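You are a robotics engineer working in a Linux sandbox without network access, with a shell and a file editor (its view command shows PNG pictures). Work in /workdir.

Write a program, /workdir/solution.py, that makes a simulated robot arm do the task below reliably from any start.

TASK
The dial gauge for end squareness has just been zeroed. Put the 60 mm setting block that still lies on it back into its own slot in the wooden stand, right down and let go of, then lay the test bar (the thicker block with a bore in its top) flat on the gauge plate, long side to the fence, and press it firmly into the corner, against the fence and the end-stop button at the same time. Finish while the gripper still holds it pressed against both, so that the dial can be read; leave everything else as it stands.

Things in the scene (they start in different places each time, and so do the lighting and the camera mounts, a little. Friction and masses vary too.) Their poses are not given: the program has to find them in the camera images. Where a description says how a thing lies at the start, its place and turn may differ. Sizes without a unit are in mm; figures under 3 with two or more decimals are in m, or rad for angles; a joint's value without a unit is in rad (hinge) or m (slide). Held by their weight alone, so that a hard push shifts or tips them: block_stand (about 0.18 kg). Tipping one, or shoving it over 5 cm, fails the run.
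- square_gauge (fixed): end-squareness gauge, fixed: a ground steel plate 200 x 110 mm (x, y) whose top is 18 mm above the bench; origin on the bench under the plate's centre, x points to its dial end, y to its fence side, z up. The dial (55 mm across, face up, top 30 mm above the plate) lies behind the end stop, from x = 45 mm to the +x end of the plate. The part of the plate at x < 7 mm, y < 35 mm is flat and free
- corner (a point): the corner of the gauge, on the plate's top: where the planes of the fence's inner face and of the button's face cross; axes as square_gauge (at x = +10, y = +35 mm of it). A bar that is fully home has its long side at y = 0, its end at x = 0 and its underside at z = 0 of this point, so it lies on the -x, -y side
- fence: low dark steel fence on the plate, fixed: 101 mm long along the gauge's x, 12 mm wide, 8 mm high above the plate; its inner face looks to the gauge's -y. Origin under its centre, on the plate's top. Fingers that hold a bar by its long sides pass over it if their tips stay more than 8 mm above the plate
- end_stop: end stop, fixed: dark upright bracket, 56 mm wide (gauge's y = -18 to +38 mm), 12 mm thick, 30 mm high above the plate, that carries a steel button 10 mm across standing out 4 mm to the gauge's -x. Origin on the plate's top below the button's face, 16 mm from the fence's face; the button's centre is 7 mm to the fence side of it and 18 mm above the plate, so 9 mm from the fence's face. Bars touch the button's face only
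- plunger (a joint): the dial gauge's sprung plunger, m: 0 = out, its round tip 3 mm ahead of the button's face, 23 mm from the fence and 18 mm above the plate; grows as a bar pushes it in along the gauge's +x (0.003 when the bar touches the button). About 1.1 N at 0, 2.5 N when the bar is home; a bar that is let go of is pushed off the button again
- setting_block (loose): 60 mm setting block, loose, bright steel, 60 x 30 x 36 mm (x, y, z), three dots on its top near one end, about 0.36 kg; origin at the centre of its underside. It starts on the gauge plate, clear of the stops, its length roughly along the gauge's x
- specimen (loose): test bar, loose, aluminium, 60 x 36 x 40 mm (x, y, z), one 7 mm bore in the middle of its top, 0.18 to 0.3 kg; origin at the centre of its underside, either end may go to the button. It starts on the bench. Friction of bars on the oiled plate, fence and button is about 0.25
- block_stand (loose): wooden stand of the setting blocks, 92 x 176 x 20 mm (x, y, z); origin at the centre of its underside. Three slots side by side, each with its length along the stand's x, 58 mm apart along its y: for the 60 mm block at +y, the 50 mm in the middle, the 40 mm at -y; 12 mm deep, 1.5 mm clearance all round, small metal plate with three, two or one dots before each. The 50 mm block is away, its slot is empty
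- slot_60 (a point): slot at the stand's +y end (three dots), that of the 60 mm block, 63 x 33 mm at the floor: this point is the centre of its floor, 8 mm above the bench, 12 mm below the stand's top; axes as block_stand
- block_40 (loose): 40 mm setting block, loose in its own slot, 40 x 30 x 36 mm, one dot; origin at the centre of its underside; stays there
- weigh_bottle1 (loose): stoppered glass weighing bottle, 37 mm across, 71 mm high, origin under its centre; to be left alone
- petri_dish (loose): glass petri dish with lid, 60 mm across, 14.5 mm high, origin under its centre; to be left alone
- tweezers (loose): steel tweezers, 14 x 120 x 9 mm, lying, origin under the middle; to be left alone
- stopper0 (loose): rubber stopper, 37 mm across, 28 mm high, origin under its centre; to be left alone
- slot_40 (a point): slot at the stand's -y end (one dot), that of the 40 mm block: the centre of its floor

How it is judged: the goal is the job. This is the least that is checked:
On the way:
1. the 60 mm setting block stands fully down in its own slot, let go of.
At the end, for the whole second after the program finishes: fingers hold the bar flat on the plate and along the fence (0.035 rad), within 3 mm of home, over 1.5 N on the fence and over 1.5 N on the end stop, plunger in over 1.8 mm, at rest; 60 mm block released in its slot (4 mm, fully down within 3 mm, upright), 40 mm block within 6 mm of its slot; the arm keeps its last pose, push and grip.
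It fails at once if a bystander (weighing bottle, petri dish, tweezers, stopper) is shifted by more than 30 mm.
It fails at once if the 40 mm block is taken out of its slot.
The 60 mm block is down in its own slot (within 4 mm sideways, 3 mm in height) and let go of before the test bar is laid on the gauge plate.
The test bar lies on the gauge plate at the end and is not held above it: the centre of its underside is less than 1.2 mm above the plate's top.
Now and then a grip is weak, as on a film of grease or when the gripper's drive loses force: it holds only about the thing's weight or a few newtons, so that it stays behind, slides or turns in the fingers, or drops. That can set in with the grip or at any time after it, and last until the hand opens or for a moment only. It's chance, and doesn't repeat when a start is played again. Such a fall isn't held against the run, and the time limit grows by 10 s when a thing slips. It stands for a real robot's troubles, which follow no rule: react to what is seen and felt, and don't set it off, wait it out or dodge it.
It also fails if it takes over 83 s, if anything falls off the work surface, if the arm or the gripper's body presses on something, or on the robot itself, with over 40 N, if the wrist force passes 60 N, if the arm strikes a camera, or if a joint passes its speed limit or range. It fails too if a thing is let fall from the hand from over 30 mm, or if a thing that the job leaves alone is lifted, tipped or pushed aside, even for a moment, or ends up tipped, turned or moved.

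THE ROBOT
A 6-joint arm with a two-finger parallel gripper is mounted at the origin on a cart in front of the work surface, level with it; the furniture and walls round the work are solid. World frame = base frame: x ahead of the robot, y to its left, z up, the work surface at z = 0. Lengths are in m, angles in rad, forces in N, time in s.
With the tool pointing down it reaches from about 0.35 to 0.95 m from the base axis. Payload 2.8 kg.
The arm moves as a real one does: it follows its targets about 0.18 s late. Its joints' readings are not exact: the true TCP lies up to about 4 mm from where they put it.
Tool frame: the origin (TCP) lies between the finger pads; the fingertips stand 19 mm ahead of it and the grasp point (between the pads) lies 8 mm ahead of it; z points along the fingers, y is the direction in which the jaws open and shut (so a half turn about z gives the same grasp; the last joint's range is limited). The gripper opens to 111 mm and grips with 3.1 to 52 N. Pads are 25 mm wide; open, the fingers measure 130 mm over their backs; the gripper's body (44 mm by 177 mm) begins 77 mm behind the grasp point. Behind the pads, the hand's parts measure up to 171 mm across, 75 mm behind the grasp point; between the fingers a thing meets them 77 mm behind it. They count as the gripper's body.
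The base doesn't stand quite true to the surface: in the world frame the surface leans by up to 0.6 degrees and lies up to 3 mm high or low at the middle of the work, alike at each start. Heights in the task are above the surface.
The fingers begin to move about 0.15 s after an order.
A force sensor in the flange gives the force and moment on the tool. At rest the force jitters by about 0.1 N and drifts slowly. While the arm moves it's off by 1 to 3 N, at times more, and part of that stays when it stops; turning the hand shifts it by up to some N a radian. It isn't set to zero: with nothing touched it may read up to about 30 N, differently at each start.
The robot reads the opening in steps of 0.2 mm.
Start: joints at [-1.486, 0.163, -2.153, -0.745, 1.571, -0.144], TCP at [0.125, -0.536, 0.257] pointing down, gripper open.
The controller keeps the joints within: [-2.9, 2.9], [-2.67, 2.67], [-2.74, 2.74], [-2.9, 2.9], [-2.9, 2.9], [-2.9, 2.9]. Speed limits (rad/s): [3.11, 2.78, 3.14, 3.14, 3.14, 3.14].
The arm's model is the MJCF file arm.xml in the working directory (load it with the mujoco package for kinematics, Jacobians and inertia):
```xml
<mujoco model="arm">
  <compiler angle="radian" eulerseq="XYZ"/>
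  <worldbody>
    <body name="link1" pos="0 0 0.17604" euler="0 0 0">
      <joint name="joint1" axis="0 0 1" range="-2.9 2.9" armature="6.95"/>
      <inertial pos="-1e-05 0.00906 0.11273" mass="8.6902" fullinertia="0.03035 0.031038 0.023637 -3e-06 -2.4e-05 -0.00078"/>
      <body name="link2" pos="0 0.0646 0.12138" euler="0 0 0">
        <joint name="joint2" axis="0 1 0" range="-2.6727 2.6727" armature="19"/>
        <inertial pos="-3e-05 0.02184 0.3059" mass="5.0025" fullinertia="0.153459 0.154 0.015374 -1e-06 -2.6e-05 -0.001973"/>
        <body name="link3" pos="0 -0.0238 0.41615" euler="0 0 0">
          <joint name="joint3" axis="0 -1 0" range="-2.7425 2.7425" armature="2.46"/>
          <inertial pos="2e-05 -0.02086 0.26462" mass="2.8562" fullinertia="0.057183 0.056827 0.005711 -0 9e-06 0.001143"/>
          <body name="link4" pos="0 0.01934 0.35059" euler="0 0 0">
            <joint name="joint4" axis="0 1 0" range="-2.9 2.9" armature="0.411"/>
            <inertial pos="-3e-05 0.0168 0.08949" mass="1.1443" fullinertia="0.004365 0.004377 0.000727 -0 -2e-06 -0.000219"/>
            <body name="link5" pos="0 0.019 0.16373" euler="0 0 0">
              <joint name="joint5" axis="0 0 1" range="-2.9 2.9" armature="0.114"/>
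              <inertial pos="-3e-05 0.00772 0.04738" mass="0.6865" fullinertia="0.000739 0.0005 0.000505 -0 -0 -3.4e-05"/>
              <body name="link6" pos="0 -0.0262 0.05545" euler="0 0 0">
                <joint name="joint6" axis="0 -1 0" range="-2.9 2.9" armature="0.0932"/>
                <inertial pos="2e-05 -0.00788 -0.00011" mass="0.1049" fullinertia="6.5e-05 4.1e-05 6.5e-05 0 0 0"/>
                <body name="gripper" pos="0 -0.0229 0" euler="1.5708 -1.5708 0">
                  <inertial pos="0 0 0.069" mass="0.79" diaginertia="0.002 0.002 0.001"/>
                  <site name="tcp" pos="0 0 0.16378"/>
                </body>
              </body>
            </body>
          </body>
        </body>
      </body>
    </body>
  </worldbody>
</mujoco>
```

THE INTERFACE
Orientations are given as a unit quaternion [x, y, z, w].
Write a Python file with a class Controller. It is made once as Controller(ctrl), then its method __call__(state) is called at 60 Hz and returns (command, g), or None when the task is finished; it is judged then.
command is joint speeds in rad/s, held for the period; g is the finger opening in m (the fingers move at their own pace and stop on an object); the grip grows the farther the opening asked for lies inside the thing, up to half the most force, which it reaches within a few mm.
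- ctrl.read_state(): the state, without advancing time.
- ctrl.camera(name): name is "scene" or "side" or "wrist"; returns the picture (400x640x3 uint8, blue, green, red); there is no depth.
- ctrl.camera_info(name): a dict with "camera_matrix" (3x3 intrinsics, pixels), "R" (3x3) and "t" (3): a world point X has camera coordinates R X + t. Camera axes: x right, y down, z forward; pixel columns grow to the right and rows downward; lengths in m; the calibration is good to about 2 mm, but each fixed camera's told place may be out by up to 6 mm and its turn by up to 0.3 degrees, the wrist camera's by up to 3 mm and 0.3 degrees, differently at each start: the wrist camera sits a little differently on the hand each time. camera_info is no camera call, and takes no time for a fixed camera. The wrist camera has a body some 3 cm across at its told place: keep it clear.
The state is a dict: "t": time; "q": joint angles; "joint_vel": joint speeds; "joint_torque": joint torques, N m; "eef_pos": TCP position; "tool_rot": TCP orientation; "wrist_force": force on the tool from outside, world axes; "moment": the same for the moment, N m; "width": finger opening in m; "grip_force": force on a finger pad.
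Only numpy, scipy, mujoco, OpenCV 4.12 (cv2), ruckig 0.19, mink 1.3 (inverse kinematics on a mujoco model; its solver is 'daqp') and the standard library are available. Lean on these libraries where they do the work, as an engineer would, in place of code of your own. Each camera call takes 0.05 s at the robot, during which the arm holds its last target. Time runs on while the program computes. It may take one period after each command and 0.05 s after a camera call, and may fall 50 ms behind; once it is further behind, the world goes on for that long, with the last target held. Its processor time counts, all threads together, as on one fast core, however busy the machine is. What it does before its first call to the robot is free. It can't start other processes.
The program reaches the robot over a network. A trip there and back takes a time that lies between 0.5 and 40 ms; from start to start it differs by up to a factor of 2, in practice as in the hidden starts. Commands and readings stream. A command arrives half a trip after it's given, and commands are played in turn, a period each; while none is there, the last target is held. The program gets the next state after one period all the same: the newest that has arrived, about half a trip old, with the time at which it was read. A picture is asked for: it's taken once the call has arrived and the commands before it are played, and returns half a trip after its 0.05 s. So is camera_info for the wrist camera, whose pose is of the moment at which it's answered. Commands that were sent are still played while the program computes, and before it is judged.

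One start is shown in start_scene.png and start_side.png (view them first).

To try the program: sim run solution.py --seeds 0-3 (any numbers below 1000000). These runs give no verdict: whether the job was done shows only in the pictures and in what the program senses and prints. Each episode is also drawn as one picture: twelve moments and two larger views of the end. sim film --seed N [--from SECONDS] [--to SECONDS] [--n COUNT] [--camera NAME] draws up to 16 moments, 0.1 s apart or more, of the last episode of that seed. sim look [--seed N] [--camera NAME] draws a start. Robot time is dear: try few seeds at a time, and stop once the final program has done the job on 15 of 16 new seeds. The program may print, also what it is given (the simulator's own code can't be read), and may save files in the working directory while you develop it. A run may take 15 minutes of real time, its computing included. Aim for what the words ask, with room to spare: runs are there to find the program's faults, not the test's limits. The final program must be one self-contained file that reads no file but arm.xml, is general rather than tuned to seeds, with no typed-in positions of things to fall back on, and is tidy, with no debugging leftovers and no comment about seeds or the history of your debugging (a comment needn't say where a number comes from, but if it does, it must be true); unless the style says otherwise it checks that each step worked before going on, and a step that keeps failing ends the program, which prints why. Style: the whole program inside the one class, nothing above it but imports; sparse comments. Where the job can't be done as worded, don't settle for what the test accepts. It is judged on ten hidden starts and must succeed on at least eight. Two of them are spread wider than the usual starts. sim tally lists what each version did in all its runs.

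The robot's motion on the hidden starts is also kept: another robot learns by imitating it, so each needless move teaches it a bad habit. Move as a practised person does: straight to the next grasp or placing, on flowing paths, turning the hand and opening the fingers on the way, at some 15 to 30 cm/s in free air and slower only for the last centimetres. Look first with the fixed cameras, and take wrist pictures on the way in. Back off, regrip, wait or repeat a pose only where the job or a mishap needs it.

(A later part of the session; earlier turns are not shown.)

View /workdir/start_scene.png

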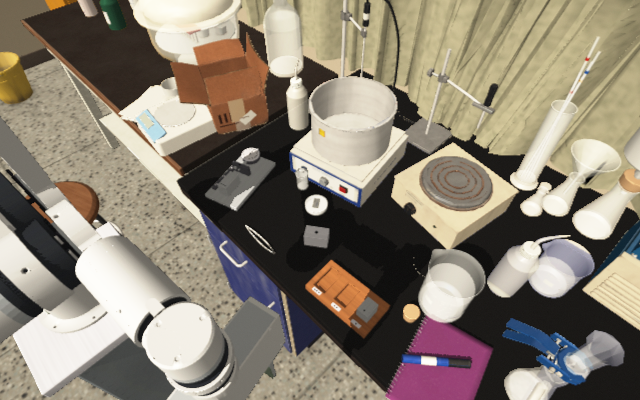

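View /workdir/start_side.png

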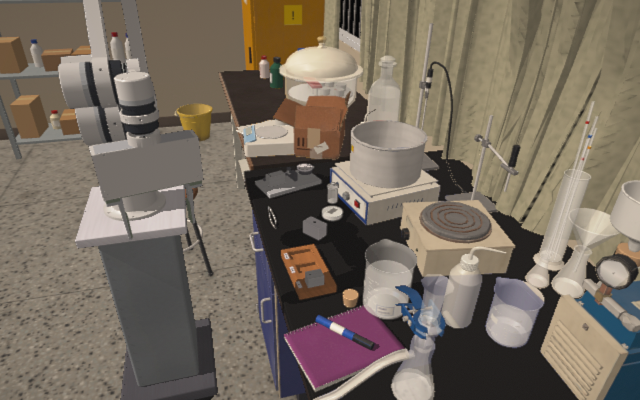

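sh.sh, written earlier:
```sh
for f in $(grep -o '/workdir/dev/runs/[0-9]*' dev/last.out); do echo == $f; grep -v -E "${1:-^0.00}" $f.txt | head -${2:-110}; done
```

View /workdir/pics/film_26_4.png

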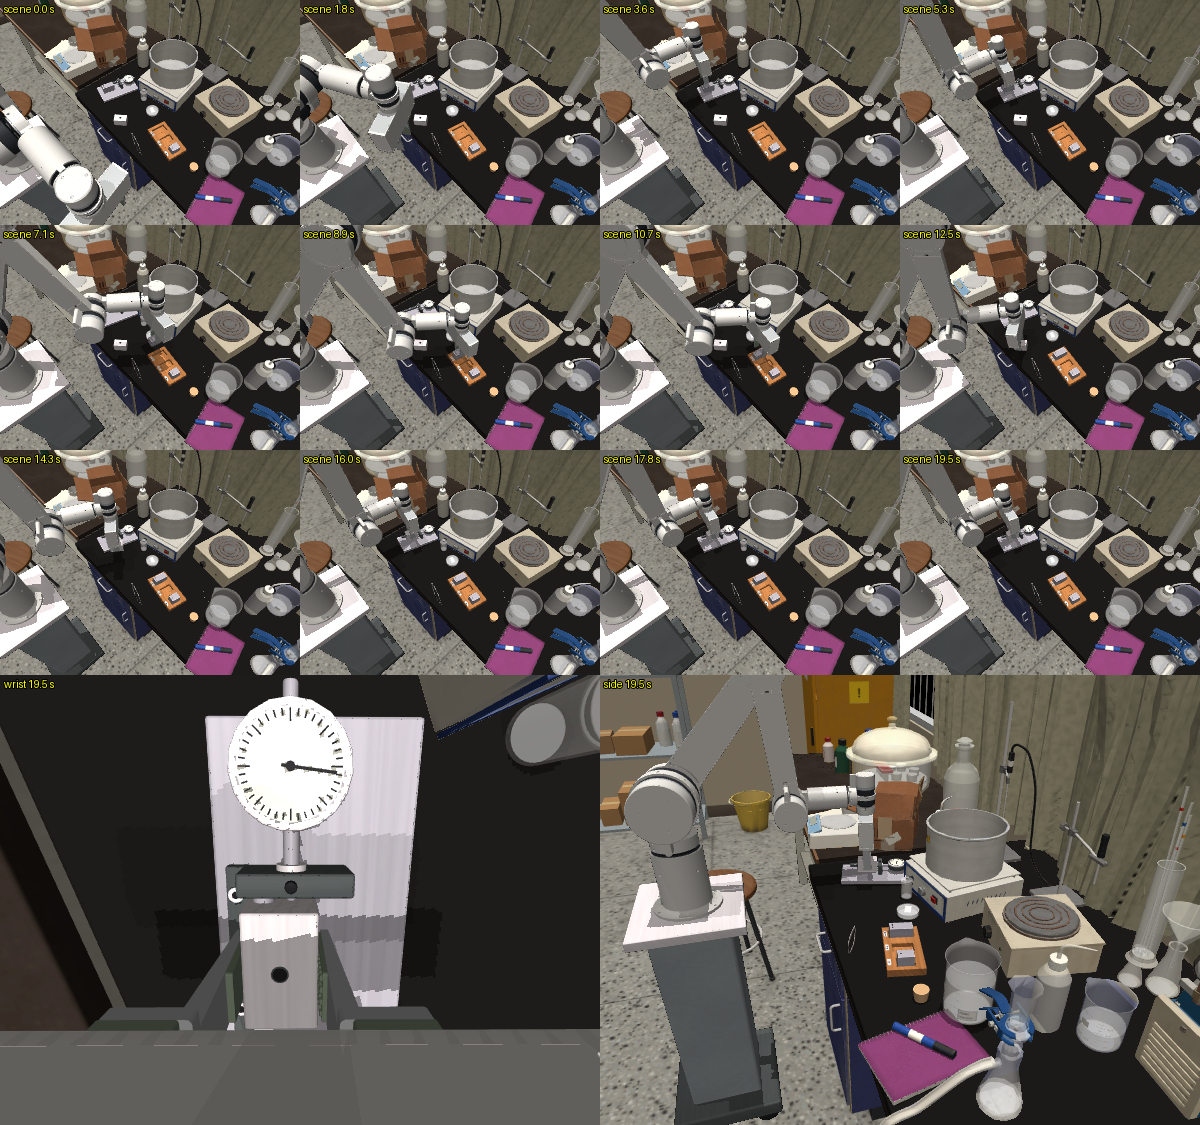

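```bash
cd /workdir && cat dev/last.out; cat dev/pv.py; cat dev/t4.py | head -60; bash dev/sh.sh '^0.00|press|down' 30
```

```text
seed 3: ran (21.37 s, 0.41 s of it while the program computed)
  peaks (forces smoothed over 0.04 s; joint_speed as a share of its limit): {'wrist_N': 30.65, 'joint_speed': 0.54}
  printed:
    /workdir/dev/runs/236149907
    Done: the block is in its slot and the bar is pressed home.
seed 4: ran (19.53 s, 0.36 s of it while the program computed)
  peaks (forces smoothed over 0.04 s; joint_speed as a share of its limit): {'wrist_N': 32.59, 'joint_speed': 0.35}
  printed:
    /workdir/dev/runs/236149795
    Done: the block is in its slot and the bar is pressed home.
seed 5: ran (21.03 s, 0.35 s of it while the program computed)
  peaks (forces smoothed over 0.04 s; joint_speed as a share of its limit): {'wrist_N': 31.65, 'joint_speed': 0.53}
  printed:
    /workdir/dev/runs/236149403
    Done: the block is in its slot and the bar is pressed home.
seed 6: ran (20.07 s, 0.33 s of it while the program computed)
  peaks (forces smoothed over 0.04 s; joint_speed as a share of its limit): {'wrist_N': 31.55, 'joint_speed': 0.49}
  printed:
    /workdir/dev/runs/236148424
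    Done: the block is in its slot and the bar is pressed home.
seed 3 drawn, picture: /workdir/pics/film_26_3.png
seed 4 drawn, picture: /workdir/pics/film_26_4.png
seed 5 drawn, picture: /workdir/pics/film_26_5.png
seed 6 drawn, picture: /workdir/pics/film_26_6.png
4 run
from ld import read
import pickle,sys,cv2,numpy as np
ims=[]
for n in sys.argv[1:]:
    for p in read(n)['pics']:
        if p['n']=='wrist' and 'im' in p:
            im=cv2.resize(p['im'][80:350,170:470],None,fx=1.6,fy=1.6,interpolation=cv2.INTER_CUBIC);cv2.putText(im,'%s %.2f'%(n,p['b']['t']),(5,20),0,.6,(0,255,255));ims.append(im)
ims=ims[:20]
while len(ims)%4: ims.append(ims[0]*0)
cv2.imwrite('dev/a.png',np.vstack([np.hstack(ims[k:k+4]) for k in range(0,len(ims),4)]))
from rp import *
rng=np.random.default_rng(0)
for n,idx in (('22050019',(1,2,5,6)),('22617734',(1,2)),('22619784',(1,2))):
  C,F,W=load(n)
  for i in idx:
    th=C.block if W[i]['a']['width']<.033 else C.bar
    F.set(W[i]);v=C.wrist_view();th.in_hand=np.linalg.inv(C.hand_pose(0,0,th.grip_height,0))
    C.note=print;t0=time.time();C.look_in_hand(th,v);print('time',time.time()-t0);C.note=lambda *a:0;true=th.in_hand.copy();bad=0
    for k in range(30):
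        S=C.pose(rng.uniform(-.005,.005),0,.008+rng.uniform(0,.014),pitch=rng.uniform(-.5,.5)*(k%2))@C.pose(z=-.008)
        th.in_hand=np.linalg.inv(S)@true
        try: C.look_in_hand(th,v);e=show(np.linalg.inv(true)@th.in_hand)
        except C.Mishap: e=np.ones(6)*99
        if np.abs(e[:3]).max()>1.5 or np.abs(e[3:]).max()>2: bad+=1;print('   ',show(S),e)
    print(n,i,'bad',bad)
for n,i,name in (('22050019',0,'block'),('22050019',4,'bar'),('22619784',0,'block'),('22040741',0,'block')):
    C,F,W=load(n);F.set(W[0]);C.look_at(C.block);th=getattr(C,name)
    if i: F.set(W[i]);C.look_at(th)
    true=th.T;th.origin=C.pose(.3,.3)
    for k in range(3):
        F.set(W[i]);th.T=C.pose(*rng.uniform(-.05,.05,2))@true;C.note=print;t0=time.time();C.find_again(th);print(show(np.linalg.inv(true)@th.T),time.time()-t0)
C,F,W=load('22050019');F.set(W[0]);C.look_at(C.block);F.set(W[4]);C.note=print;C.block.T=C.bar.T@C.pose(0.04,-.05)
C.block.origin=C.bar.origin=C.pose(.3,.3)
try: C.find_again(C.block)
except C.Mishap as e: print(e)
F.set(W[0]);C.bar.T=C.gauge.T@C.pose(0.0,-.03)
try: C.find_again(C.bar)
except C.Mishap as e: print(e)
== /workdir/dev/runs/236149907
2.47 refine gauge 0.63 [ 561.4 -442.    -5.     0.2    0.2    3. ] [ 1.6  1.1 -5.   0.2  0.2 -0.1]
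2.47 refine block 0.34 [ 507.9 -441.5   13.2    0.2    0.2    2.2] [-1.5 -2.6 -0.   0.   0.  -0.9]
6.58 refine stand 0.69 [471.    0.4   0.1  -0.    0.2 -11.4] [ 1.   0.5  0.1 -0.   0.2  0.4]
6.58 in hand 0.55
6.58 refine block 0.55 [482.9  46.   90.1   0.4  -0.5 -11.1] [-0.2  0.2  0.4  0.   0.  -0.1]
7.21 refine stand 0.56 [471.2   0.3  -0.1  -0.    0.2 -11.4] [ 0.3 -0.  -0.2 -0.   0.1  0. ]
7.21 in hand 0.63
7.21 refine block 0.63 [477.3  56.7  41.    0.2   0.7 -11.8] [ 0.1 -0.   0.2  0.   0.  -0. ]
9.22 refine stand 0.81 [471.1   0.2  -0.1  -0.    0.7 -11.3] [-0.1 -0.2 -0.  -0.   0.4  0. ]
9.22 refine block 0.56 [481.4  57.4   8.7   0.3   0.1 -11.3] [-1.7 -0.1  1.1 -0.   0.   0. ]
9.22 in slot [-1.2  0.1  0.9  0.3 -0.5  0. ]
11.33 refine bar 0.8 [ 569.2 -275.5   -4.    -0.    -0.2   98. ] [-0.9 -1.7 -4.  -0.  -0.2  0.6]
14.67 refine gauge 0.57 [ 561.6 -442.2   -5.5    0.2    0.3    3.1] [ 0.2 -0.3 -0.5  0.   0.1  0. ]
14.67 in hand 0.58
14.67 refine bar 0.58 [ 538.6 -422.9   93.8    0.5    0.2  179.2] [ 0.8 -1.   0.3  0.  -0.  -0.1]
19.89 refine gauge 0.52 [ 561.6 -442.6   -5.1    0.1    0.3    3.2] [-0.  -0.4  0.4 -0.1 -0.   0.1]
19.89 in hand 0.61
19.89 refine bar 0.61 [ 540.  -427.2   13.9    0.6   -0.7 -176.7] [ 0.2  0.   0.1  0.  -0.   0. ]
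19.89 home [  -0.8   -0.4    0.9    0.7   -0.5 -179.8]
== /workdir/dev/runs/236149795
3.48 refine gauge 0.63 [547.8  18.   -5.2   0.2   0.2 -14.1] [ 6.8  1.7 -5.2  0.2  0.2  1. ]
3.48 refine block 0.52 [504.3  37.9  13.    0.1   0.2 -14.8] [-1.  -1.2 -0.  -0.   0.  -0.7]
7.24 refine stand 0.75 [ 515.2 -386.5   -6.7    0.1    0.1  -10.7] [-0.6 -0.9 -6.7  0.1  0.1  0.5]
7.24 in hand 0.74
7.24 refine block 0.74 [ 523.1 -315.5   88.1   -0.2   -0.2  -11. ] [-0.3  1.4 -0.2  0.   0.   0.3]
7.87 refine stand 0.53 [ 515.  -386.6   -6.8    0.     0.2  -10.6] [-0.2 -0.2 -0.1 -0.   0.1  0.1]
7.87 in hand 0.71
7.87 refine block 0.71 [ 525.  -328.6   34.5    0.2    0.5  -10.6] [-0.1  0.  -0.2  0.   0.   0.1]
10.18 refine stand 0.75 [ 515.1 -386.8   -6.8    0.     0.4  -10.8] [ 0.1 -0.1 -0.   0.   0.2 -0.1]
10.18 refine block 0.6 [ 526.9 -330.6   -0.1    0.     0.2  -10.6] [ 0.8 -0.5  0.3  0.  -0.   0.1]
10.18 in slot [ 0.9 -0.6 -1.4  0.  -0.2  0.2]
11.72 refine bar 0.85 [ 427.6 -163.3   -6.3   -0.    -0.2  133.4] [ 1.8  1.2 -6.3 -0.  -0.2 -0.5]
14.98 refine gauge 0.64 [548.2  18.4  -5.8   0.3   0.2 -13.9] [ 0.4  0.5 -0.7  0.1  0.   0.2]
14.98 in hand 0.67
14.98 refine bar 0.67 [523.   29.7  91.2  -0.1   0.4 163.6] [-0.8 -0.7 -0.4  0.  -0.1 -0. ]
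18.04 refine gauge 0.56 [548.   17.3  -5.2   0.2   0.3 -14. ] [ 0.  -1.1  0.6 -0.   0.1 -0.1]
18.04 in hand 0.65
18.04 refine bar 0.65 [532.4  38.3  13.6   0.2  -0.1 166.1] [-0.1  0.   0.2  0.  -0.  -0. ]
18.04 home [  -0.3   -0.3    0.6    0.4    0.2 -179.9]
== /workdir/dev/runs/236149403
2.48 refine gauge 0.67 [ 542.5 -387.3   -7.     0.1    0.2   -7.3] [ 2.8  0.  -7.   0.1  0.2  0.1]
2.48 refine block 0.44 [ 503.5 -376.2   11.2    0.1    0.3   -8.6] [-2.2  0.1 -0.   0.  -0.  -1.2]
6.53 refine stand 0.83 [518.   42.2  -1.2   0.    0.2 -15.5] [ 0.9 -0.8 -1.2  0.   0.2  0.3]
6.53 in hand 0.71
6.53 refine block 0.71 [524.8  89.6  87.1   0.2   0.1 -15.6] [-0.6 -0.4 -0.5 -0.  -0.  -0.1]
7.08 refine stand 0.53 [517.9  42.2  -1.6  -0.    0.3 -15.5] [-0.1 -0.  -0.4 -0.   0.2  0. ]
7.08 in hand 0.73
7.08 refine block 0.73 [532.1  97.5  41.4   0.1   0.4 -15.8] [-0.1  0.  -0.3 -0.  -0.  -0. ]
9.40 refine stand 0.69 [518.   42.3  -1.7  -0.1   0.8 -15.6] [ 0.1  0.2 -0.1 -0.   0.5 -0.1]
9.40 refine block 0.59 [534.5  98.    4.2   0.2   0.2 -15.4] [ 0.6  0.1 -0.   0.   0.   0.1]
9.40 in slot [ 0.8  0.  -2.   0.3 -0.7  0.2]
11.55 refine bar 0.72 [ 459.6 -247.1   -5.5    0.    -0.1   65.4] [ 0.6  2.  -5.5  0.  -0.1  0.7]
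14.75 refine gauge 0.62 [ 542.7 -387.4   -7.5    0.2    0.3   -7.3] [ 0.1 -0.  -0.4  0.1  0.   0. ]
14.75 in hand 0.71
14.75 refine bar 0.71 [ 516.9 -368.4   92.4   -0.4   -0.8   -3.9] [-0.5 -0.8 -0.2  0.  -0.  -0.2]
19.55 refine gauge 0.53 [ 542.6 -387.6   -7.5    0.1    0.3   -7.3] [-0.1 -0.2 -0.  -0.1  0.   0. ]
19.55 in hand 0.66
19.55 refine bar 0.66 [ 524.3 -368.4   11.2   -0.5    0.1   -7.2] [-0.2  0.  -0.4 -0.   0.  -0.2]
19.55 home [-0.7 -0.3  0.6 -0.5 -0.2  0.1]
== /workdir/dev/runs/236148424
3.27 refine gauge 0.65 [510.8  -9.8  -0.7   0.2   0.2  -4. ] [-1.7 -3.8 -0.7  0.2  0.2  0.5]
3.27 refine block 0.58 [457.7  -5.6  17.4   0.2   0.2 -10. ] [-0.8 -2.2 -0.  -0.   0.   4.3]
6.66 refine stand 0.74 [ 547.4 -325.3   -1.8    0.1    0.2   -5.5] [-0.1 -0.  -1.8  0.1  0.2  0.5]
6.66 in hand 0.74
6.66 refine block 0.74 [ 540.6 -256.1   86.3    0.    -0.    -6.9] [ 0.1 -0.2 -0.4 -0.   0.  -0.4]
7.22 refine stand 0.58 [ 547.3 -325.5   -1.9    0.1    0.2   -5.5] [-0.1 -0.3 -0.2  0.   0.1  0.1]
7.22 in hand 0.65
7.22 refine block 0.65 [ 551.6 -266.9   41.2    0.2    0.4   -5.7] [-0.1  0.  -0.3 -0.  -0.  -0.1]
9.51 refine stand 0.79 [ 547.3 -325.7   -2.     0.1    0.3   -5.5] [ 0.1 -0.1 -0.1 -0.   0.1 -0. ]
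9.51 refine block 0.61 [ 553.8 -268.3    4.6    0.1    0.2   -5.3] [ 0.6 -0.3  0.   0.   0.   0.1]
9.51 in slot [ 0.9 -0.3 -1.4  0.1 -0.1  0.2]
11.21 refine bar 0.81 [ 423.5 -162.3   -2.5    0.    -0.2   98.6] [ 1.8  0.6 -2.5  0.  -0.2  0.5]
14.49 refine gauge 0.64 [511.   -9.5  -1.1   0.2   0.2  -3.7] [ 0.2  0.4 -0.4 -0.   0.   0.3]
14.49 in hand 0.6
14.49 refine bar 0.6 [485.   -1.6  90.1   0.1   0.2 172.6] [-0.5 -0.3 -0.4  0.  -0.  -0. ]
18.57 refine gauge 0.56 [511.2 -10.6  -1.    0.3   0.2  -3.9] [ 0.2 -1.1  0.2  0.   0.  -0.2]
18.57 in hand 0.61
18.57 refine bar 0.61 [491.8   7.4  17.1   0.5  -0.2 176.3] [-0.1  0.   0.   0.  -0.  -0.1]
18.57 home [  -0.7   -0.3   -0.1    0.7    0.  -179.7]
```

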